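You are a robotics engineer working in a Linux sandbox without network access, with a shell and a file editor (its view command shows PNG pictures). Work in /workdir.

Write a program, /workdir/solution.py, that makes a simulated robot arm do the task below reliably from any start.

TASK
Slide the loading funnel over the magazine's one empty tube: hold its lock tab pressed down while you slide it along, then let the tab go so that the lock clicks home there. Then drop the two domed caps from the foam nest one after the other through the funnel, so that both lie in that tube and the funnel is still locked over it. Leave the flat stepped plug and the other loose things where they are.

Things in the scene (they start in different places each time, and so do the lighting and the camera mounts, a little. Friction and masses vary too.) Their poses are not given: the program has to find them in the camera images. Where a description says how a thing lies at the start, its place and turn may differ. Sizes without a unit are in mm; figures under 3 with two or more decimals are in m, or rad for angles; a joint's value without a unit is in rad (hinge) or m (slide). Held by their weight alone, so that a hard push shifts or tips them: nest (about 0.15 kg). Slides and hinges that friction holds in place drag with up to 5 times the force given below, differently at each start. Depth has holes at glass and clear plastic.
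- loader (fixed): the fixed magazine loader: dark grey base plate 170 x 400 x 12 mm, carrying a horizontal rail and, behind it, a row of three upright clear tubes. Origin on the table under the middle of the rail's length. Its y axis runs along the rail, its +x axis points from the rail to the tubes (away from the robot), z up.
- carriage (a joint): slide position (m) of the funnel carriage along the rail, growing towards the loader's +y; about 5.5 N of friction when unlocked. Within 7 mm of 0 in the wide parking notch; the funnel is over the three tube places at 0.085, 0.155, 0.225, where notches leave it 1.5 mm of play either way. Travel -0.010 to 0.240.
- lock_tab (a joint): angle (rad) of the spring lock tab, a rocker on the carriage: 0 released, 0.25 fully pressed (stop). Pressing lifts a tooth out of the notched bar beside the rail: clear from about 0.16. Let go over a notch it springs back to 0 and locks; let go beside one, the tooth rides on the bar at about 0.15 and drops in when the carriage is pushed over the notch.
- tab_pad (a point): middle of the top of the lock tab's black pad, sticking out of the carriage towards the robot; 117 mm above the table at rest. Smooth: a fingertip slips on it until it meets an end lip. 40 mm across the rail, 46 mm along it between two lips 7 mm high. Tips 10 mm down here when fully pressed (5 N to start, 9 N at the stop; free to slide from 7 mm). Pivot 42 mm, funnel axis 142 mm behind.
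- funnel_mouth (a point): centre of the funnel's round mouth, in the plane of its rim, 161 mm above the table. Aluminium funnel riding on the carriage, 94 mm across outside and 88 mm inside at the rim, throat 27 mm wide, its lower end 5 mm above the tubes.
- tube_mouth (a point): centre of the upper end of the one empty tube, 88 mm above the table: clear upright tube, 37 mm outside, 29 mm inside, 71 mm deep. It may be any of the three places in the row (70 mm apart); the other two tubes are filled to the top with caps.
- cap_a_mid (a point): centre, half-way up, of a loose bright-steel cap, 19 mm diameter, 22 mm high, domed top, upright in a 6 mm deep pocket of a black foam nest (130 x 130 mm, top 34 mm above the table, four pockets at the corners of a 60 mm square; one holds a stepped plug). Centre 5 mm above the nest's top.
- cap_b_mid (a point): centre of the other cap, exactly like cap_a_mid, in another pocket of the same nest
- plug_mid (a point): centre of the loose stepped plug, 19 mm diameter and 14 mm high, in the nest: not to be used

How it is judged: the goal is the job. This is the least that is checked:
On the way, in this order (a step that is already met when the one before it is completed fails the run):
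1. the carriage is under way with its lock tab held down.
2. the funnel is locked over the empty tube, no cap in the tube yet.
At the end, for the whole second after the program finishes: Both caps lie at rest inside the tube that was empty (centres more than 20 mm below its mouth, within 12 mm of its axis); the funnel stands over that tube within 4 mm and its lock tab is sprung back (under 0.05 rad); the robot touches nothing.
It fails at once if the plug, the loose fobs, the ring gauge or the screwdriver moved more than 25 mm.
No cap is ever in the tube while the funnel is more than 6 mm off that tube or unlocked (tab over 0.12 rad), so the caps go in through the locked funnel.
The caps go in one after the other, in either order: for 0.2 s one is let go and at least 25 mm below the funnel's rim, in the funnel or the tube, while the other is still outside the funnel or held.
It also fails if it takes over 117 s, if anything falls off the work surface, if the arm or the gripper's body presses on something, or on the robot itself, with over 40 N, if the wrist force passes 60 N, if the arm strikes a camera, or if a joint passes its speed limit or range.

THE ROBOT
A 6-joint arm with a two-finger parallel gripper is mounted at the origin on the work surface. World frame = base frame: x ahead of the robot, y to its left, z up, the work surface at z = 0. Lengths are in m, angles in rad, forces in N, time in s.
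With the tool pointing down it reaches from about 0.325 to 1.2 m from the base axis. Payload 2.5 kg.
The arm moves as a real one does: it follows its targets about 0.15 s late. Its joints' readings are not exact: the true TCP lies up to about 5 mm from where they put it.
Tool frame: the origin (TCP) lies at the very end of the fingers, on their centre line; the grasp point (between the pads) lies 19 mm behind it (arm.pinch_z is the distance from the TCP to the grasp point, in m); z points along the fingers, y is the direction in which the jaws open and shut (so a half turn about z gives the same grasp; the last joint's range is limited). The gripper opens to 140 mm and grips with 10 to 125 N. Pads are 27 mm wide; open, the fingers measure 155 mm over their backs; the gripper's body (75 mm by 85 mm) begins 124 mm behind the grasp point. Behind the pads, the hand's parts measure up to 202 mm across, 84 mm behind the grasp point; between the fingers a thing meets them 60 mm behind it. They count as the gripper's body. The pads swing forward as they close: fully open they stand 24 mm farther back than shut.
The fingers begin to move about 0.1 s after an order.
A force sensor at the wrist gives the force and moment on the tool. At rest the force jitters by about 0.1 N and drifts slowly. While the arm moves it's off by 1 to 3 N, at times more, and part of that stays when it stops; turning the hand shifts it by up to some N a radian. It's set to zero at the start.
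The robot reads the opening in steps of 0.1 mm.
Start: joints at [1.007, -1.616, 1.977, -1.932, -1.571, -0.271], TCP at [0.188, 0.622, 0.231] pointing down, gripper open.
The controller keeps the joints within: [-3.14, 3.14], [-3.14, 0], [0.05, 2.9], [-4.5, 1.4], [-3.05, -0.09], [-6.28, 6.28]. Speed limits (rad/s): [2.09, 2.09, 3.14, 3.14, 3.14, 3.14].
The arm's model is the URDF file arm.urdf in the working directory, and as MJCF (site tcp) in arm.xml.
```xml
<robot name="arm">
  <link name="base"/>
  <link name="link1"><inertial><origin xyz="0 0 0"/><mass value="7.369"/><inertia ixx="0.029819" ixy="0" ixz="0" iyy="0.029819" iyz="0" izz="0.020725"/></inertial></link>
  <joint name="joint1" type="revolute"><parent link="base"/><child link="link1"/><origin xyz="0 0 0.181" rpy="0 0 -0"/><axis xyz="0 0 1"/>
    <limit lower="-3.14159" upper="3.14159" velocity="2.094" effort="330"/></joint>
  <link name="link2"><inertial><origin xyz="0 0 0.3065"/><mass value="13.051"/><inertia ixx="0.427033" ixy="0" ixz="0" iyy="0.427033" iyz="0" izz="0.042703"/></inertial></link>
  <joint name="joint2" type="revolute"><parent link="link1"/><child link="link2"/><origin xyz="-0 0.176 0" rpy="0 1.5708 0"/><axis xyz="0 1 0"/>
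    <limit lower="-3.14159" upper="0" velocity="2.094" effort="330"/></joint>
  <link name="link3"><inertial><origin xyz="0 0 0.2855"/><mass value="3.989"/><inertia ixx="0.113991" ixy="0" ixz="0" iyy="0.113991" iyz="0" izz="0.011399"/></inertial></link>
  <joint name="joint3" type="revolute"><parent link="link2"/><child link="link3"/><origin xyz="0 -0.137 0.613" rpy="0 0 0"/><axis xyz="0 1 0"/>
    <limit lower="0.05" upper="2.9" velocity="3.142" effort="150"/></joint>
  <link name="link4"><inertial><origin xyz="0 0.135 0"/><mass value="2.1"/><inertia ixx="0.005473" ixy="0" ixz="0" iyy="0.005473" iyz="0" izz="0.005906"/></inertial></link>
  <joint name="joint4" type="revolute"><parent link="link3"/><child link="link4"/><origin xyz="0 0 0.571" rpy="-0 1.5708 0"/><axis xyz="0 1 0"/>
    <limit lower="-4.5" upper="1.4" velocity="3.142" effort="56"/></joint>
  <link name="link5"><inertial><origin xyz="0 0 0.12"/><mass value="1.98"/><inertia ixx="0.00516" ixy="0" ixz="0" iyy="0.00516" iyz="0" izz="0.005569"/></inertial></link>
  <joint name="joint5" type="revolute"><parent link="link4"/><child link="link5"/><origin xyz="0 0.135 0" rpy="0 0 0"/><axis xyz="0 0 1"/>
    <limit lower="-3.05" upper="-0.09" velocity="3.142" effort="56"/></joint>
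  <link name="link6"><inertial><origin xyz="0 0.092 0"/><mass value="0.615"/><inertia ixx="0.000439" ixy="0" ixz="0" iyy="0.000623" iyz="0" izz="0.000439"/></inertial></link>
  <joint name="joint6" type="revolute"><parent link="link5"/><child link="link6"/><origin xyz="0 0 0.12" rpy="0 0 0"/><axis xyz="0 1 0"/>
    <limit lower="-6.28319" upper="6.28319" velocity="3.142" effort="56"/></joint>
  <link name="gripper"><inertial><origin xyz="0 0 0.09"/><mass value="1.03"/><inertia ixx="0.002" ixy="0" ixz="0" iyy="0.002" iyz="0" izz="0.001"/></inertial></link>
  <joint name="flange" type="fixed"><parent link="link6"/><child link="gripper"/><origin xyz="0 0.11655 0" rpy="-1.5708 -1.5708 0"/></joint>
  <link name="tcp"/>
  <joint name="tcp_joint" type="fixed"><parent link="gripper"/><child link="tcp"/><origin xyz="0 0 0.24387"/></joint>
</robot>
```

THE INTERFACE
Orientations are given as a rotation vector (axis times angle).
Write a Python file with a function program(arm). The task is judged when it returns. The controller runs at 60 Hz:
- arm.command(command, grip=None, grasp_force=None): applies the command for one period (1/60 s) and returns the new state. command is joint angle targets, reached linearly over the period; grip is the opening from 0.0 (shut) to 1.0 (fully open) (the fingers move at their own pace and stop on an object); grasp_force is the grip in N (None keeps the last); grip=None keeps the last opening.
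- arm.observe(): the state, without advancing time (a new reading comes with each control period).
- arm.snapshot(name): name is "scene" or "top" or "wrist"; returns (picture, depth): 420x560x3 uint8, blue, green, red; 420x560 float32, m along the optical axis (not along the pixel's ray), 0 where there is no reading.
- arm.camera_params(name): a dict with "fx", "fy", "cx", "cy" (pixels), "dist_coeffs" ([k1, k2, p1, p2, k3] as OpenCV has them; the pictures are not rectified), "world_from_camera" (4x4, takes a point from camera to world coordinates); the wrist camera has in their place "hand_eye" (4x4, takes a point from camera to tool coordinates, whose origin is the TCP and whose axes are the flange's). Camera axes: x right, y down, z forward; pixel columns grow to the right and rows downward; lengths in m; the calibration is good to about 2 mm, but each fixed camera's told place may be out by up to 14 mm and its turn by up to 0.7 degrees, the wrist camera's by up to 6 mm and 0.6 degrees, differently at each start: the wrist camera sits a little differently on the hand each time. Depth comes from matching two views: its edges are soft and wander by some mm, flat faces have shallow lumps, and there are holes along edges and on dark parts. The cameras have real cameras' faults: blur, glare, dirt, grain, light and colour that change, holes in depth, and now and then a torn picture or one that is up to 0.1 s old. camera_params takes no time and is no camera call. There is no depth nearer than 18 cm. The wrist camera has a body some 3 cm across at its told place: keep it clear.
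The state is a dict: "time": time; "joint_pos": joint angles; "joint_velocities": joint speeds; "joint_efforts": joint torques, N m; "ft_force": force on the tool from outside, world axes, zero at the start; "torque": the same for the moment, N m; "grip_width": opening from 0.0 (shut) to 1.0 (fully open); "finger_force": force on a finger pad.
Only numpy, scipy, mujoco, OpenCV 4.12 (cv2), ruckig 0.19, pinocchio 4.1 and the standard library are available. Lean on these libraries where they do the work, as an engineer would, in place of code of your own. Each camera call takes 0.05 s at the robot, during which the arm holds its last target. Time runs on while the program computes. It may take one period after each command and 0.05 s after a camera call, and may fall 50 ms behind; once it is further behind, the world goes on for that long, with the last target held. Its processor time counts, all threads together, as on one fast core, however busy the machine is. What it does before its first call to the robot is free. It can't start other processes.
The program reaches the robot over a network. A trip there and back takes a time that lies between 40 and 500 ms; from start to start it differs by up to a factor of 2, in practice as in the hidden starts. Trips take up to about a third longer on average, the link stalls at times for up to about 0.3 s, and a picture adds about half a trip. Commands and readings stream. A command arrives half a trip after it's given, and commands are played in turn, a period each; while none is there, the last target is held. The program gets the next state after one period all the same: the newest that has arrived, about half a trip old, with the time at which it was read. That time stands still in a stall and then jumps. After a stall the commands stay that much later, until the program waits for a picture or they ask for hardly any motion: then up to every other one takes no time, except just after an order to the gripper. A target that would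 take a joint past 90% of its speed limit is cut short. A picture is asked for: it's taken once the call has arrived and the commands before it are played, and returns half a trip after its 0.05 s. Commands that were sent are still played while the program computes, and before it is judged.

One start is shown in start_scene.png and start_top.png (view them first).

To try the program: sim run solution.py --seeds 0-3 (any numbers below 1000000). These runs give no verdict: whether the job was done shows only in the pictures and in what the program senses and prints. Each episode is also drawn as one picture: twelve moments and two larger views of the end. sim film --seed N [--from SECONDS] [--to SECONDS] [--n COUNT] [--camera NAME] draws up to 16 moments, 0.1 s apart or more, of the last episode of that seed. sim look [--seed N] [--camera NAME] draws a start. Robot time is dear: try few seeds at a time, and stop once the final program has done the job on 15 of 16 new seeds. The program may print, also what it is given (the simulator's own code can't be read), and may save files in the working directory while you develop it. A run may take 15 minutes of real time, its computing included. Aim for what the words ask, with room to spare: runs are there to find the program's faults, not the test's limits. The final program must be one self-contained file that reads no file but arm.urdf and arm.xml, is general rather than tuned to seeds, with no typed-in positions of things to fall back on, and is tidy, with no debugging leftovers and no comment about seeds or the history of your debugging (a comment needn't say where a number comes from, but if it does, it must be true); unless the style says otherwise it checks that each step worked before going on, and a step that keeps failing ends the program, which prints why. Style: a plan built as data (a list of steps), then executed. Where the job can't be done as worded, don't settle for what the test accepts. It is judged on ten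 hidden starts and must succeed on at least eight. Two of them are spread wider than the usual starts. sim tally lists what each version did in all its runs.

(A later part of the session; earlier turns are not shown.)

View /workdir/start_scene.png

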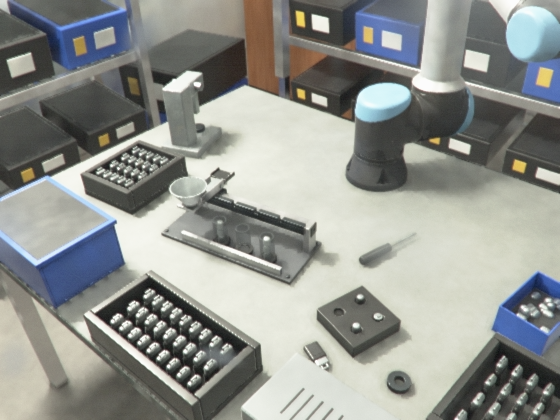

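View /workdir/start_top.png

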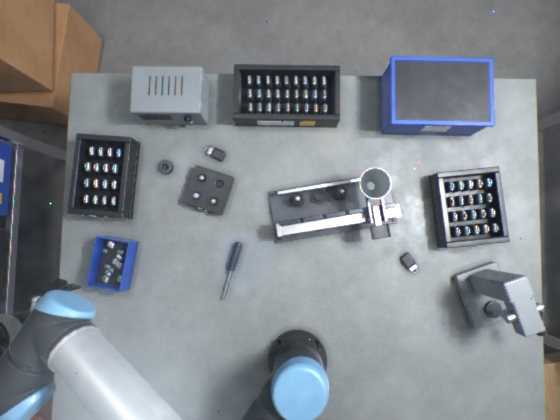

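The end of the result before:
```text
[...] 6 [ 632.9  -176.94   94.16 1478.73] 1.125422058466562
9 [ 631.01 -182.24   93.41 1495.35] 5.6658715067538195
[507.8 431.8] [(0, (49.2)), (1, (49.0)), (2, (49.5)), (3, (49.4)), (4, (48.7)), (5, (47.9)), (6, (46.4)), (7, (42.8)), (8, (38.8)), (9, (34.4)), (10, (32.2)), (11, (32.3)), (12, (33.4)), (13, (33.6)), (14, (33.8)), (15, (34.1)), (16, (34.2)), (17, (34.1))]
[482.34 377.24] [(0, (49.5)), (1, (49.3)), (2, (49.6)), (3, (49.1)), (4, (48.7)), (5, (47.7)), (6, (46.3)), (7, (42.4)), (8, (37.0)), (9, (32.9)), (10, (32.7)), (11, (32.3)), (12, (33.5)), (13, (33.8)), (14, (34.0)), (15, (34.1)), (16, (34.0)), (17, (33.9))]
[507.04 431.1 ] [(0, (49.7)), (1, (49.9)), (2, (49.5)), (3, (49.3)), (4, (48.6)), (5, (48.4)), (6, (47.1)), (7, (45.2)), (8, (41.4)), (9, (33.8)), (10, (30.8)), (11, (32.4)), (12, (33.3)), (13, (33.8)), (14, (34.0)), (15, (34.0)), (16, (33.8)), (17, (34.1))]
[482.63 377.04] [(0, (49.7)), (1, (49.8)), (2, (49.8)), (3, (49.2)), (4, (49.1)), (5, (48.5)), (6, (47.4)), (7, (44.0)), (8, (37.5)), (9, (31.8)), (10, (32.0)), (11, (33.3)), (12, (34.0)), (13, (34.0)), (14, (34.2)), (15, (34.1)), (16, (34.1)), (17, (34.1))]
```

```bash
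cd /workdir; cat > solution.py <<'E'
"""Slide the loading funnel over the empty tube, lock it, and drop two caps through it.

The top camera finds the loader and the nest roughly; everything that is touched is then measured
in the wrist camera's depth. PLAN, at the end, lists the steps. Units: m, rad, N, s. Heights are
above the table. The loader frame has its origin under the funnel's axis at carriage position 0.
"""
from dataclasses import dataclass
from typing import Callable, Optional

import cv2
import mujoco
import numpy as np
from ruckig import InputParameter, Ruckig, Trajectory
from scipy.optimize import least_squares
from scipy.spatial.transform import Rotation
from scipy.special import expit

cv2.setNumThreads(1)

PERIOD = 1 / 60
TIME_LIMIT = 117.0

# Hand
FULL_OPENING = 0.140
FINGER_HALF_WIDTH = 0.0135

# Loader
TUBE_PLACES = (0.085, 0.155, 0.225)
TUBE_FLOOR_Z = 0.017
FULL_TUBE_Z = (0.074, 0.094)
RAIL_Z, BAR_Z = 0.090, 0.100
BAR_EDGE_X = -0.077
NOTCH_HALF_WIDTH = 0.0055
PAD_X, PAD_Z = -0.142, 0.117
LIP_Y = 0.023
LEVER_Z = 0.114
CONE_APEX_Z, CONE_SLOPE = 0.0945, 1.477

# Nest and caps
NEST_Z = 0.034
POCKETS = ((0.03, 0.03), (0.03, -0.03), (-0.03, -0.03), (-0.03, 0.03))
CAP_DIAMETER, CAP_HEIGHT, CAP_TOP_Z = 0.019, 0.022, 0.050
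CAP_OUTLINE = ((0.0, 0.004, 0.006, 0.0075, 0.009, 0.010, 0.013),
               (0.0497, 0.0492, 0.0475, 0.0440, 0.0360, 0.0330, 0.0340))

# How the job is done
TRAVEL_Z = 0.23
NEST_VIEW_Z = 0.17
PRESS_X = PAD_X - 0.006
PRESS_DEPTH = 0.009
PICK_Z = NEST_Z + 0.0025
PICK_OPENING = 0.042
GRIP_FORCE = 30.0
DROP_Z = 0.143
DROP_OPENING = 0.028
LOCKED_ANGLE = 0.05
LOCKED_OFFSET = 0.003


class StepFailed(Exception):
    """A step did not work; it may be tried again."""


def require(condition, reason):
    if not condition:
        raise StepFailed(reason)


# ---------------------------------------------------------------- geometry

def turn(angle):
    c, s = np.cos(angle), np.sin(angle)
    return np.array([[c, -s], [s, c]])


@dataclass
class Frame:
    """A place and a turn on the table."""
    origin: np.ndarray
    yaw: float

    def to_world(self, x, y):
        return self.origin + turn(self.yaw) @ (x, y)

    def to_local(self, xy):
        return (xy - self.origin) @ turn(self.yaw)


def radii(points, centre):
    return np.hypot(points[:, 0] - centre[0], points[:, 1] - centre[1])


def between(values, low, high):
    return (values > low) & (values < high)


def thin(points, count):
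    return points[::max(1, len(points) // count)]


# ---------------------------------------------------------------- motion

class Robot:
    """Moves the hand, pointing down, through poses (x, y, z, yaw) as the joints read them."""

    def __init__(self, arm):
        self.arm = arm
        self.model = mujoco.MjModel.from_xml_path("arm.xml")
        self.data = mujoco.MjData(self.model)
        self.state = arm.observe()
        self.joints = np.array(self.state["joint_pos"], float)
        tool = self.tool()
        self.pose = np.r_[tool[:3, 3], np.arctan2(tool[1, 0], tool[0, 0])]

    def forward(self, joints):
        self.data.qpos[:] = joints
        mujoco.mj_kinematics(self.model, self.data)
        tool = np.eye(4)
        tool[:3, :3] = self.data.site_xmat[0].reshape(3, 3)
        tool[:3, 3] = self.data.site_xpos[0]
        return tool

    def inverse(self, pose):
        c, s = np.cos(pose[3]), np.sin(pose[3])
        wanted = np.array([[c, s, 0], [s, -c, 0], [0, 0, -1]])
        joints, jacobian = self.joints.copy(), np.zeros((6, 6))
        for _ in range(20):
            tool = self.forward(joints)
            twist = Rotation.from_matrix(wanted @ tool[:3, :3].T).as_rotvec()
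            error = np.r_[pose[:3] - tool[:3, 3], twist]
            if np.abs(error).max() < 1e-5:
                low, high = self.model.jnt_range.T
                require(between(joints, low + 0.02, high - 0.02).all(), "a joint would leave its range")
                return joints
            mujoco.mj_comPos(self.model, self.data)
            mujoco.mj_jacSite(self.model, self.data, jacobian[:3], jacobian[3:], 0)
            joints += np.linalg.solve(jacobian, error)
        raise StepFailed("a pose is out of reach")

    def tool(self):
        return self.forward(self.state["joint_pos"])

    def position(self):
        return self.tool()[:3, 3]

    def force(self):
        return np.array(self.state["ft_force"])

    def opening(self):
        return self.state["grip_width"] * FULL_OPENING

    def command(self, pose):
        self.joints = self.inverse(pose)
        self.pose = np.array(pose)
        self.state = self.arm.command(self.joints)

    def hold(self, seconds):
        for _ in range(round(seconds / PERIOD)):
            self.state = self.arm.command(self.joints)

    def settle(self):
        """Wait until the readings, which arrive late, show the arm at rest."""
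        calm = 0
        for _ in range(round(3.0 / PERIOD)):
            self.hold(PERIOD)
            near = np.abs(self.state["joint_pos"] - self.joints).max() < 0.002
            still = np.abs(self.state["joint_velocities"]).max() < 0.008
            calm = calm + 1 if near and still else 0
            if calm >= 6:
                return

    def resting_force(self):
        self.settle()
        samples = []
        for _ in range(8):
            self.hold(PERIOD)
            samples.append(self.force())
        return np.mean(samples, axis=0)

    def move(self, xy=None, z=None, yaw=None, speed=0.45, acceleration=1.0):
        """Move in a straight line; what is not named stays as it is."""
        start, goal = self.pose.copy(), self.pose.copy()
        for index, value in ((slice(2), xy), (2, z), (3, yaw)):
            if value is not None:
                goal[index] = value
        way = goal - start
        length = max(np.linalg.norm(way[:3]), 0.25 * abs(way[3]))
        if length < 1e-5:
            return
        limits, profile = InputParameter(1), Trajectory(1)
        limits.target_position = [length]
        limits.max_velocity, limits.max_acceleration = [speed], [acceleration]
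        limits.max_jerk = [6 * acceleration]
        Ruckig(1).calculate(limits, profile)
        for t in np.arange(PERIOD, profile.duration + PERIOD, PERIOD):
            self.command(start + way * profile.at_time(min(t, profile.duration))[0][0] / length)

    def travel(self, xy, z, yaw):
        """Rise above everything on the table, cross over, and come down to height z."""
        if self.pose[2] < TRAVEL_Z - 0.005:
            self.move(z=TRAVEL_Z)
        self.move(xy, max(z, TRAVEL_Z), yaw)
        self.move(z=z)

    def feel(self, goal, baseline, limit, speed, lead=0.005):
        """Creep to a point; return where the force against the motion passed the limit, or None.

        The target never runs more than `lead` ahead of the newest reading, which bounds the
        overshoot however slow the network is.
        """
        start = self.pose.copy()
        length = np.linalg.norm(goal - start[:3])
        direction = (goal - start[:3]) / length
        sent = 0.0
        for _ in range(round((4 * length / speed + 3.0) / PERIOD)):
            reached = (self.position() - start[:3]) @ direction
            if (baseline - self.force()) @ direction > limit:
                return self.position()
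            if reached > length - 0.001 and sent >= length:
                return None
            sent = max(sent, min(sent + speed * PERIOD, reached + lead, length))
            self.command(start + np.r_[direction * sent, 0.0])
        return self.position()

    def set_opening(self, opening, force=GRIP_FORCE):
        self.state = self.arm.command(self.joints, grip=opening / FULL_OPENING, grasp_force=force)

    def await_opening(self, opening):
        for _ in range(round(4.0 / PERIOD)):
            if abs(self.opening() - opening) < 0.002:
                return
            self.hold(PERIOD)
        raise StepFailed(f"the fingers stand at {1000 * self.opening():.0f} mm, not {1000 * opening:.0f}")

    def grasp(self):
        """Shut the fingers and wait until they have stopped."""
        before = self.opening()
        self.set_opening(0.0)
        last, since = before, self.state["time"]
        for _ in range(round(4.0 / PERIOD)):
            self.hold(PERIOD)
            if abs(self.opening() - last) > 0.0003:
                last, since = self.opening(), self.state["time"]
            elif last < before - 0.003 and self.state["time"] - since > 0.35:
                return


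# ---------------------------------------------------------------- point clouds

class Camera:
    def __init__(self, arm, name):
        self.arm, self.name = arm, name
        self.params = p = arm.camera_params(name)
        matrix = np.array([[p["fx"], 0, p["cx"]], [0, p["fy"], p["cy"]], [0, 0, 1]])
        pixels = np.dstack(np.meshgrid(np.arange(560.0), np.arange(420.0))).reshape(-1, 1, 2)
        rays = cv2.undistortPoints(pixels, matrix, np.array(p["dist_coeffs"])).reshape(-1, 2)
        self.rays = np.c_[rays, np.ones(len(rays))]

    def cloud(self, world_from_camera, pivot):
        """Take a picture; return its points, levelled about the pivot, and the table's height there."""
        depth = self.arm.snapshot(self.name)[1].ravel()
        seen = depth > 0
        points = (self.rays[seen] * depth[seen, None]) @ world_from_camera[:3, :3].T + world_from_camera[:3, 3]
        slope_x, slope_y, height = fit_table(points - (*pivot[:2], 0.0))
        levelling = Rotation.from_rotvec((-slope_y, slope_x, 0.0)).as_matrix()
        return (points - pivot) @ levelling.T + pivot - (0.0, 0.0, height), height


def fit_table(points):
    """The plane z = a x + b y + c that most of the low points lie on."""
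    low = thin(points[np.abs(points[:, 2]) < 0.035], 3000)
    require(len(low) > 500, "the table is not seen")
    design, z = np.c_[low[:, :2], np.ones(len(low))], low[:, 2]
    triples = np.random.default_rng(0).integers(len(low), size=(80, 3))
    planes = (np.linalg.pinv(design[triples]) @ z[triples, None])[..., 0]
    plane = planes[(np.abs(planes @ design.T - z) < 0.002).sum(axis=1).argmax()]
    for band in (0.004, 0.003, 0.003):
        inside = np.abs(design @ plane - z) < band
        plane = np.linalg.lstsq(design[inside], z[inside], rcond=None)[0]
    return plane


def box(x, y, centre_x, centre_y, half_x, half_y):
    return (np.abs(x - centre_x) < half_x) & (np.abs(y - centre_y) < half_y)


# A shape is a list of (region in the thing's own frame, lowest height there, highest height there).
LOADER_SHAPE = (
    (lambda x, y: box(x, y, -0.083, 0.170, 0.018, 0.125), 0.075, 0.115),
    (lambda x, y: between(np.hypot(x, y), 0.024, 0.044), 0.120, 0.175),
    (lambda x, y: box(x, y, -0.130, 0.180, 0.012, 0.120) | box(x, y, -0.038, 0.180, 0.010, 0.120), -0.02, 0.045),
)
NEST_SHAPE = (
    (lambda x, y: box(x, y, 0, 0, 0.062, 0.062), 0.022, 0.056),
    (lambda x, y: box(x, y, 0, 0, 0.088, 0.088) & ~box(x, y, 0, 0, 0.070, 0.070), -0.02, 0.018),
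)


def match_shape(points, shape, size, centre, half_area, cell, yaws):
    """Slide and turn a shape over the points' height map; return the best frame and its score (0 to 1)."""
    corner = np.subtract(centre, half_area)
    heights = np.full(np.round(2 * np.array(half_area) / cell).astype(int) + 1, -1.0)
    index = np.round((points[:, :2] - corner) / cell).astype(int)
    inside = ((index >= 0) & (index < heights.shape)).all(axis=1)
    np.maximum.at(heights, tuple(index[inside].T), points[inside, 2])
    fits = [np.where(heights == -1.0, 0.5, between(heights, low, high)).astype(np.float32) for _, low, high in shape]
    steps = np.arange(-round(size / cell), round(size / cell) + 1) * cell
    grid = np.dstack(np.meshgrid(steps, steps, indexing="ij"))
    best, best_score = None, -1.0
    for yaw in yaws:
        x, y = np.moveaxis(grid @ turn(yaw), -1, 0)
        score = 1.0
        for (region, _, _), fit in zip(shape, fits):
            kernel = region(x, y).astype(np.float32)
            score = score * cv2.filter2D(fit, -1, kernel / kernel.sum(), borderType=cv2.BORDER_CONSTANT)
        if score.max() > best_score:
            spot = np.array(np.unravel_index(score.argmax(), score.shape))
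            best, best_score = Frame(corner + cell * spot, yaw), score.max()
    return best, best_score


def fit_outline(points, outline, centre):
    """Centre of an upright round thing whose height at radius r is outline(r), and the misfit."""
    fit = least_squares(lambda p: outline(radii(points, p)) + p[2] - points[:, 2], (*centre, 0.0),
                        loss="soft_l1", f_scale=0.0007, x_scale=0.001, max_nfev=25)
    return fit.x[:2], np.median(np.abs(fit.fun))


def cone(radius):
    return CONE_APEX_Z + CONE_SLOPE * radius


def find_funnel(points, guess):
    wall = points[between(points[:, 2], 0.120, 0.157) & (radii(points, guess) < 0.09)]
    require(len(wall) > 300, "the funnel is not seen")
    sample = thin(wall, 500)
    steps = np.arange(-0.04, 0.041, 0.004)
    centres = guess + np.dstack(np.meshgrid(steps, steps)).reshape(-1, 2)
    misfit = cone(np.linalg.norm(sample[:, :2] - centres[:, None], axis=2)) - sample[:, 2]
    centre = centres[(np.abs(misfit) < 0.004).sum(axis=1).argmax()]
    for band in (0.008, 0.003):
        radius = radii(wall, centre)
        near = wall[between(radius, 0.019, 0.040) & (np.abs(cone(radius) - wall[:, 2]) < band)]
        require(len(near) > 300, "the funnel is not seen")
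        centre, misfit = fit_outline(thin(near, 1500), cone, centre)
    require(misfit < 0.0015, "the funnel's shape does not fit")
    return centre


def bar_heights(x, y):
    """Height of the rail and the notched bar in the loader frame, with edges as soft as in depth."""
    from_notch = np.abs(y[:, None] - TUBE_PLACES).min(axis=1)
    return RAIL_Z + (BAR_Z - RAIL_Z) * expit((x - BAR_EDGE_X) / 0.0008) * expit((from_notch - NOTCH_HALF_WIDTH) / 0.0008)


def find_loader(points, funnel, yaw):
    """The loader frame, from the parked funnel's centre and the notches in the bar."""
    tops = points[between(points[:, 2], RAIL_Z - 0.003, BAR_Z + 0.003)]
    for half_width in (0.045, 0.028):
        x, y = Frame(funnel, yaw).to_local(tops[:, :2]).T
        rail = box(x, y, -0.083, 0.165, half_width, 0.110)
        require(rail.sum() > 1000, "the rail is not seen")
        yaw -= np.arctan(np.polyfit(y[rail], x[rail], 1)[0])
    x, y = Frame(funnel, yaw).to_local(tops[:, :2]).T
    keep = box(x, y, -0.077, 0.165, 0.011, 0.110)
    xy, z = np.c_[x, y][keep], tops[keep, 2]

    def misfit(p):
        return bar_heights(*Frame(p[:2], p[2]).to_local(xy).T) + p[3] - z

    start = min((np.array([0.0, shift, 0.0, 0.0]) for shift in np.arange(-0.012, 0.0121, 0.002)),
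                key=lambda p: np.abs(misfit(p)).sum())
    fit = least_squares(misfit, start, loss="soft_l1", f_scale=0.001, x_scale=(0.001, 0.001, 0.005, 0.001), max_nfev=25)
    require(np.median(np.abs(fit.fun)) < 0.0015 and abs(fit.x[1]) < 0.011, "the notched bar does not fit")
    return Frame(Frame(funnel, yaw).to_world(0.0, fit.x[1]), yaw + fit.x[2])


def find_empty_tube(points, loader):
    tops = points[between(points[:, 2], *FULL_TUBE_Z)]
    counts = np.array([(radii(tops, loader.to_world(0.0, y)) < 0.011).sum() for y in TUBE_PLACES])
    emptiest, second, _ = np.sort(counts)
    require(second >= 30 and emptiest <= second / 5, f"no one tube is plainly empty (points on caps: {counts})")
    return TUBE_PLACES[counts.argmin()]


def find_tab_angle(points, carriage):
    """The lock tab's angle, from the heights of its pad and of the lever's tooth end."""
    x, y = carriage.to_local(points[:, :2]).T
    high = between(points[:, 2], 0.103, 0.128)
    pad, lever = high & box(x, y, PAD_X, 0.0, 0.012, 0.015), high & box(x, y, -0.078, 0.0, 0.010, 0.005)
    require(pad.sum() > 20 and lever.sum() > 20, "the lock tab is not seen")
    rise = (np.median(points[lever, 2]) - LEVER_Z) - (np.median(points[pad, 2]) - PAD_Z)
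    return rise / (np.median(x[lever]) - np.median(x[pad]))


def find_fill_height(points, funnel):
    """Height of the highest thing seen down the funnel's throat."""
    heights = points[radii(points, funnel) < 0.008, 2]
    require(len(heights) > 15, "nothing is seen down the funnel's throat")
    return np.percentile(heights, 75)


def find_caps(points, nest):
    """Centres of the domed caps that stand in the nest's pockets; the plug is 8 mm lower."""
    points = points[(radii(points, nest.origin) < 0.16) & (points[:, 2] < 0.12)]
    nest, score = match_shape(points, NEST_SHAPE, 0.125, nest.origin, (0.16, 0.16), 0.0025,
                              nest.yaw + np.radians(np.arange(-9, 10, 3)))
    require(score > 0.4, "the nest is not seen")
    caps = []
    for pocket in POCKETS:
        centre = nest.to_world(*pocket)
        near = points[(radii(points, centre) < 0.016) & (points[:, 2] > NEST_Z - 0.010)]
        top = near[between(near[:, 2], CAP_TOP_Z - 0.004, CAP_TOP_Z + 0.004)]
        if len(top) >= 15:
            caps.append(fit_outline(near, lambda r: np.interp(r, *CAP_OUTLINE), top[:, :2].mean(axis=0))[0])
    return np.array(caps).reshape(-1, 2)


def clearest_yaw(obstacles, spot, preferred):
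    """The turn of the hand, near the preferred one, that keeps its wide side away from tall things."""
    near = obstacles[(radii(obstacles, spot) < 0.18) & between(obstacles[:, 2], 0.06, 0.20)]
    half_span = np.interp(near[:, 2] - PICK_Z, (0.0, 0.04, 0.10), (0.03, 0.05, 0.101))

    def clearance(yaw):
        x, y = np.abs(Frame(spot, yaw).to_local(near[:, :2])).T
        return np.maximum(x - 0.04, y - half_span).min(initial=0.025)

    return max(preferred + np.radians([0, 30, -30, 60, -60, 90]), key=clearance)


# ---------------------------------------------------------------- the job

@dataclass
class View:
    """Wrist camera points from one pose, with what was measured in them."""
    points: np.ndarray
    reading: np.ndarray
    table: float
    camera: Frame


def correct(xy, camera, mount_error):
    """Remove the wrist camera's mount error (shift along x and y of the hand, turn) from seen places."""
    return camera.origin + (xy - camera.origin) @ turn(mount_error[2]).T + turn(camera.yaw) @ mount_error[:2]


class Job:
    def __init__(self, arm):
        self.robot = Robot(arm)
        self.top, self.wrist = Camera(arm, "top"), Camera(arm, "wrist")
        self.hand_eye = np.array(self.wrist.params["hand_eye"])
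        self.mount_error = np.zeros(3)
        self.tip_error = None           # fingertip height by touch minus by sight
        self.overview = None            # the top camera's points
        self.loader = self.nest = None
        self.tube = None                # carriage position of the empty tube
        self.funnel = None
        self.table = None               # table height in the arm's readings, against loader y
        self.push = 0                   # direction of the last slide along the rail
        self.push_error = {1: 0.0, -1: 0.0}
        self.loaded = 0

    def look(self, spot, z, yaw, measure, tolerance):
        """Hold the wrist camera over a spot and take pictures until two give the same measurement."""
        robot = self.robot
        robot.travel(spot - turn(yaw) @ (self.hand_eye[0, 3], -self.hand_eye[1, 3]), z, yaw)
        robot.settle()
        tool = robot.forward(robot.joints)
        eye = tool @ self.hand_eye
        camera = Frame(eye[:2, 3], yaw)
        earlier, reason = [], "the pictures disagree"
        for _ in range(5):
            try:
                points, table = self.wrist.cloud(eye, tool[:3, 3])
                points[:, :2] = correct(points[:, :2], camera, self.mount_error)
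                view = View(points, measure(points), table, camera)
            except StepFailed as failure:
                reason = str(failure)
                continue
            for other in earlier:
                if (np.abs(view.reading - other.reading) < tolerance).all():
                    return View(np.vstack([view.points, other.points]), (view.reading + other.reading) / 2,
                                (view.table + other.table) / 2, camera)
            earlier.append(view)
        raise StepFailed(reason)

    def carriage_position(self):
        return self.loader.to_local(self.funnel)[1]

    def loader_height(self, z, y):
        """The arm's reading for fingertips at height z, at y along the loader."""
        return z + np.polyval(self.table, y) + (self.tip_error or 0.0)

    def survey(self):
        eye = np.array(self.top.params["world_from_camera"])
        self.overview = self.top.cloud(eye, eye[:3, 3])[0]
        reach = dict(centre=(0.55, 0.0), half_area=(0.5, 0.9))
        self.loader, loader_score = match_shape(self.overview, LOADER_SHAPE, 0.34, cell=0.006,
                                                yaws=np.radians(np.arange(-75, 76, 3)), **reach)
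        self.nest, nest_score = match_shape(self.overview, NEST_SHAPE, 0.125, cell=0.005,
                                            yaws=np.radians(np.arange(0, 90, 5)), **reach)
        require(loader_score > 0.4, "the loader is not found")
        require(nest_score > 0.5, "the nest is not found")
        return (f"loader at {self.loader.origin.round(3)}, turned {self.loader.yaw:.2f} (match {loader_score:.2f}); "
                f"nest at {self.nest.origin.round(3)} (match {nest_score:.2f})")

    def measure_loader(self):
        """See the funnel from three poses, which also gives the camera's mount error; then read the loader."""
        rough, along = self.loader, 0.125
        self.mount_error = np.zeros(3)
        views = [self.look(rough.to_world(x, y), z, rough.yaw + yaw, lambda p: find_funnel(p, rough.origin), 0.001)
                 for x, y, z, yaw in ((0.0, 0.0, TRAVEL_Z, np.pi), (0.0, 0.0, TRAVEL_Z, 0.0), (-0.03, along, 0.25, 0.0))]
        fit = least_squares(lambda p: np.concatenate([correct(v.reading, v.camera, p[2:]) - p[:2] for v in views]),
                            (*rough.origin, 0.0, 0.0, 0.0))
        funnel, mount_error = fit.x[:2], fit.x[2:]
        require(np.abs(fit.fun).max() < 0.0015 and (np.abs(mount_error) < (0.015, 0.015, 0.03)).all(),
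                "the views of the funnel disagree")
        points = views[2].points
        points[:, :2] = correct(points[:, :2], views[2].camera, mount_error)
        loader = find_loader(points, funnel, rough.yaw)
        self.tube = find_empty_tube(points, loader)
        self.loader, self.funnel, self.mount_error = loader, funnel, mount_error
        self.table = np.polyfit((0.0, along), (views[1].table, views[2].table), 1)
        return (f"carriage at {1000 * self.carriage_position():.1f} mm, empty tube at {1000 * self.tube:.0f} mm; "
                f"camera mount off by {(1000 * mount_error).round(1)} mm, mm, mrad")

    def slide_funnel(self):
        """Press the tab with the shut fingertips, push the carriage by the pad's lip, and let go."""
        robot, start = self.robot, self.carriage_position()
        self.push = 1 if self.tube > start else -1
        slack = self.push * (LIP_Y - FINGER_HALF_WIDTH)
        end = self.tube + slack - self.push_error[self.push]

        def on_pad(y, depth):
            return np.r_[self.loader.to_world(PRESS_X, y), self.loader_height(PAD_Z - depth, y)]

        robot.set_opening(0.0, force=80.0)
        robot.travel(on_pad(start, 0.0)[:2], PAD_Z + 0.06, self.loader.yaw + np.pi / 2)
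        robot.await_opening(0.0)
        robot.move(z=on_pad(start, -0.011)[2], speed=0.15)
        baseline = robot.resting_force()
        try:
            if self.tip_error is None:
                touch = robot.feel(on_pad(start, 0.011), baseline, limit=3.0, speed=0.008)
                require(touch is not None, "the lock tab is not felt")
                self.tip_error = touch[2] - on_pad(start, 0.0)[2]
            robot.move(z=on_pad(start, PRESS_DEPTH)[2], speed=0.02)
            pressing = (robot.resting_force() - baseline)[2]
            require(4.0 < pressing < 30.0, f"the lock tab pushes back with {pressing:.1f} N")
            clear_of_notch = start + self.push * min(0.027, abs(end - start))
            blocked = robot.feel(on_pad(clear_of_notch, PRESS_DEPTH), baseline, limit=38.0, speed=0.015)
            require(blocked is None, "the carriage does not slide")
            goal = on_pad(end, PRESS_DEPTH)
            robot.move(goal[:2], goal[2], speed=0.06, acceleration=0.1)
            robot.hold(0.3)
        finally:
            robot.move(robot.pose[:2] - turn(self.loader.yaw) @ (0.0, 0.003 * self.push), speed=0.02)
            robot.move(z=robot.pose[2] + 0.022, speed=0.04)
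            robot.move(z=TRAVEL_Z)
        return f"pressed with {pressing:.1f} N, fingertip {1000 * self.tip_error:.1f} mm off by touch"

    def inspect(self, expected):
        """Look down the funnel; return its offset from the tube, the tab's angle and the fill height."""
        def measure(points):
            funnel = find_funnel(points, expected)
            return np.r_[funnel, find_tab_angle(points, Frame(funnel, self.loader.yaw)), find_fill_height(points, funnel)]

        self.robot.set_opening(FULL_OPENING)
        view = self.look(expected, TRAVEL_Z, self.loader.yaw, measure, (0.001, 0.001, 0.03, 0.006))
        self.funnel = view.reading[:2]
        return self.carriage_position() - self.tube, *view.reading[2:]

    def check_locked(self):
        offset, angle, fill = self.inspect(self.loader.to_world(0.0, self.tube))
        self.push_error[self.push] += offset
        report = f"funnel {1000 * offset:.1f} mm off the tube, tab at {angle:.3f} rad, seen down to {1000 * fill:.0f} mm"
        require(abs(offset) < LOCKED_OFFSET and angle < LOCKED_ANGLE, "not locked: " + report)
        require(fill < TUBE_FLOOR_Z + CAP_HEIGHT / 2, "the tube is not empty: " + report)
        return report

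    def pick_cap(self):
        robot, yaw, left = self.robot, self.loader.yaw, 2 - self.loaded

        def measure(points):
            caps = find_caps(points, self.nest)
            require(len(caps) == left, f"{len(caps)} caps are seen in the nest, not {left}")
            return caps

        robot.set_opening(PICK_OPENING)
        view = self.look(self.nest.origin - turn(yaw) @ (0.015, 0.0), NEST_VIEW_Z, yaw, measure, 0.0015)
        cap, level = view.reading[0], view.table + self.tip_error
        robot.await_opening(PICK_OPENING)
        robot.move(cap, yaw=clearest_yaw(self.overview, cap, yaw))
        robot.move(z=level + CAP_TOP_Z + 0.004, speed=0.25)
        baseline = robot.resting_force()
        if robot.feel(np.r_[cap, level + PICK_Z], baseline, limit=8.0, speed=0.025, lead=0.008) is not None:
            robot.move(z=NEST_VIEW_Z)
            raise StepFailed("the fingers met something on the way down to the cap")
        robot.grasp()
        if not self.holding_cap():
            robot.set_opening(PICK_OPENING)
            robot.await_opening(PICK_OPENING)
            raise StepFailed("the fingers did not close on a cap")
        robot.move(z=robot.pose[2] + 0.015, speed=0.06)
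        return f"cap at {cap.round(4)}"

    def holding_cap(self):
        return abs(self.robot.opening() - CAP_DIAMETER) < 0.003

    def check_held(self):
        self.robot.move(z=TRAVEL_Z)
        require(self.holding_cap(), "the cap slipped out")
        return f"held at {1000 * self.robot.opening():.1f} mm"

    def drop_cap(self):
        """Let the cap go upright, low in the funnel and on its axis, so that it falls straight through."""
        robot = self.robot
        robot.travel(self.funnel, TRAVEL_Z, self.loader.yaw)
        robot.move(z=self.loader_height(DROP_Z, self.tube), speed=0.2, acceleration=0.6)
        robot.settle()
        require(self.holding_cap(), "the cap was lost on the way")
        robot.set_opening(DROP_OPENING)
        robot.await_opening(DROP_OPENING)
        robot.hold(0.3)
        robot.move(z=TRAVEL_Z)
        self.loaded += 1
        return "let go"

    def check_loaded(self):
        offset, angle, fill = self.inspect(self.funnel)
        report = f"funnel {1000 * offset:.1f} mm off the tube, tab at {angle:.3f} rad, filled to {1000 * fill:.0f} mm"
        require(abs(offset) < LOCKED_OFFSET and angle < LOCKED_ANGLE, "no longer locked: " + report)
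        require(abs(fill - TUBE_FLOOR_Z - self.loaded * CAP_HEIGHT) < 0.012, "the cap is not in the tube: " + report)
        return report


# ---------------------------------------------------------------- the plan

@dataclass
class Step:
    name: str
    action: Callable
    check: Optional[Callable] = None
    tries: int = 3


PLAN = [
    Step("find the loader and the nest", Job.survey),
    Step("measure the loader", Job.measure_loader),
    Step("slide the funnel over the empty tube", Job.slide_funnel, Job.check_locked, tries=4),
    Step("pick the first cap", Job.pick_cap, Job.check_held),
    Step("drop the first cap", Job.drop_cap, tries=1),
    Step("see the first cap in the tube", Job.check_loaded, tries=2),
    Step("pick the second cap", Job.pick_cap, Job.check_held),
    Step("drop the second cap", Job.drop_cap, tries=1),
    Step("see both caps in the tube", Job.check_loaded, tries=2),
]


def execute(job, step):
    for attempt in range(1, step.tries + 1):
        try:
            reports = [part(job) for part in (step.action, step.check) if part]
        except StepFailed as failure:
            print(f"{job.robot.state['time']:5.1f} s  {step.name}: try {attempt} failed: {failure}")
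        else:
            print(f"{job.robot.state['time']:5.1f} s  {step.name}: {'; '.join(reports)}")
            return True
    return False


def program(arm):
    job = Job(arm)
    for step in PLAN:
        if not execute(job, step):
            print(f"Stopped: could not {step.name}.")
            return
    print("Done: both caps are in the tube and the funnel is locked over it.")
E
cat > rec.py <<'E'

import pickle as _p, os as _o
_prog=program
class _Rec:
    def __init__(s,a): s.a=a;s.log=[];s.shots=[];s.q=None;s.pinch_z=a.pinch_z
    def observe(s): return s.a.observe()
    def camera_params(s,n): return s.a.camera_params(n)
    def command(s,q,**k):
        r=s.a.command(q,**k);s.q=q.copy();s.log.append(np.r_[r['time'],q,r['joint_pos'],r['ft_force'],r['grip_width'],r['finger_force']]);return r
    def snapshot(s,n):
        r=s.a.snapshot(n);s.shots.append(dict(n=n,im=r[0],d=r[1],q=s.q,p=s.a.camera_params(n),i=len(s.log)));return r
def program(arm):
    r=_Rec(arm)
    try: _prog(r)
    finally:
        f='d/r_%06d.pkl'%(int(r.shots[0]['p']['world_from_camera'][0][3]*1e6));print(f)
        _p.dump((r.shots,np.array(r.log)),open(f,'wb'))
E
cat > t1.py <<'E'
import pickle,time,numpy as np
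from solution import *
S,L=pickle.load(open('d/c1.pkl','rb'));o=pickle.load(open('d/c0.pkl','rb'))
class A:
    def camera_params(s,n):return o[n][1]
    def snapshot(s,n):return s.r
    def observe(s):return dict(joint_pos=[1.007, -1.616, 1.977, -1.932, -1.571, -0.271])
a=A();j=Job(a);a.r=o['top'][0];t=time.time();print(j.survey(),time.time()-t)
def c(k):
    a.r=(0,S[k]['d']);return j.wrist.cloud(S[k]['T'],S[k]['tool'][:3,3])
for k in(0,1):
    t=time.time();P,h=c(k);print(h,find_caps(P,j.nest),time.time()-t)
for k in(3,4,5,6):
    t=time.time();P,h=c(k);f=find_funnel(P,j.loader.origin);l=find_loader(P,f,j.loader.yaw);print(h,f,l,l.to_local(f),find_empty_tube(P,l),find_tab_angle(P,Frame(f,l.yaw)) if k>4 else 0,time.time()-t)
t=time.time()
for i in range(100): j.robot.inverse(j.robot.pose+.002)
print((time.time()-t)/100)
E
OMP_NUM_THREADS=1 python t1.py
```

```text
loader at [ 0.632 -0.174], turned 0.21 (match 0.96); nest at [0.515 0.395] (match 0.98) 0.8737168312072754
0.003380799793465456 [[0.50728027 0.43304771]
 [0.48166179 0.37856304]] 0.08356595039367676
0.0032747280586935402 [[0.50739554 0.43286306]
 [0.48215611 0.37849686]] 0.09306979179382324
0.0031431590629734823 [ 0.63295211 -0.17647872] Frame(origin=array([ 0.63242738, -0.17343734]), yaw=np.float64(0.1713923554687568)) [-1.67514282e-06 -3.08630724e-03] 0.085 0 0.07308197021484375
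0.0031038914482134985 [ 0.63317138 -0.17642006] Frame(origin=array([ 0.6326588 , -0.17341223]), yaw=np.float64(0.17645372325263992)) [-2.33762439e-05 -3.05109689e-03] 0.085 0 0.08005380630493164
0.003205674796286982 [ 0.63320549 -0.17664047] Frame(origin=array([ 0.63275823, -0.17392262]), yaw=np.float64(0.1739466017907303)) [-2.98605564e-05 -2.75423795e-03] 0.085 -9.328088936625748e-05 0.08529281616210938
0.0031066621013561657 [ 0.6333937  -0.17682352] Frame(origin=array([ 0.63281609, -0.1735075 ]), yaw=np.float64(0.17499949907396725)) [-8.56115929e-06 -3.36594025e-03] 0.085 0.0038786759373173087 0.09738278388977051
0.00017454147338867188
```

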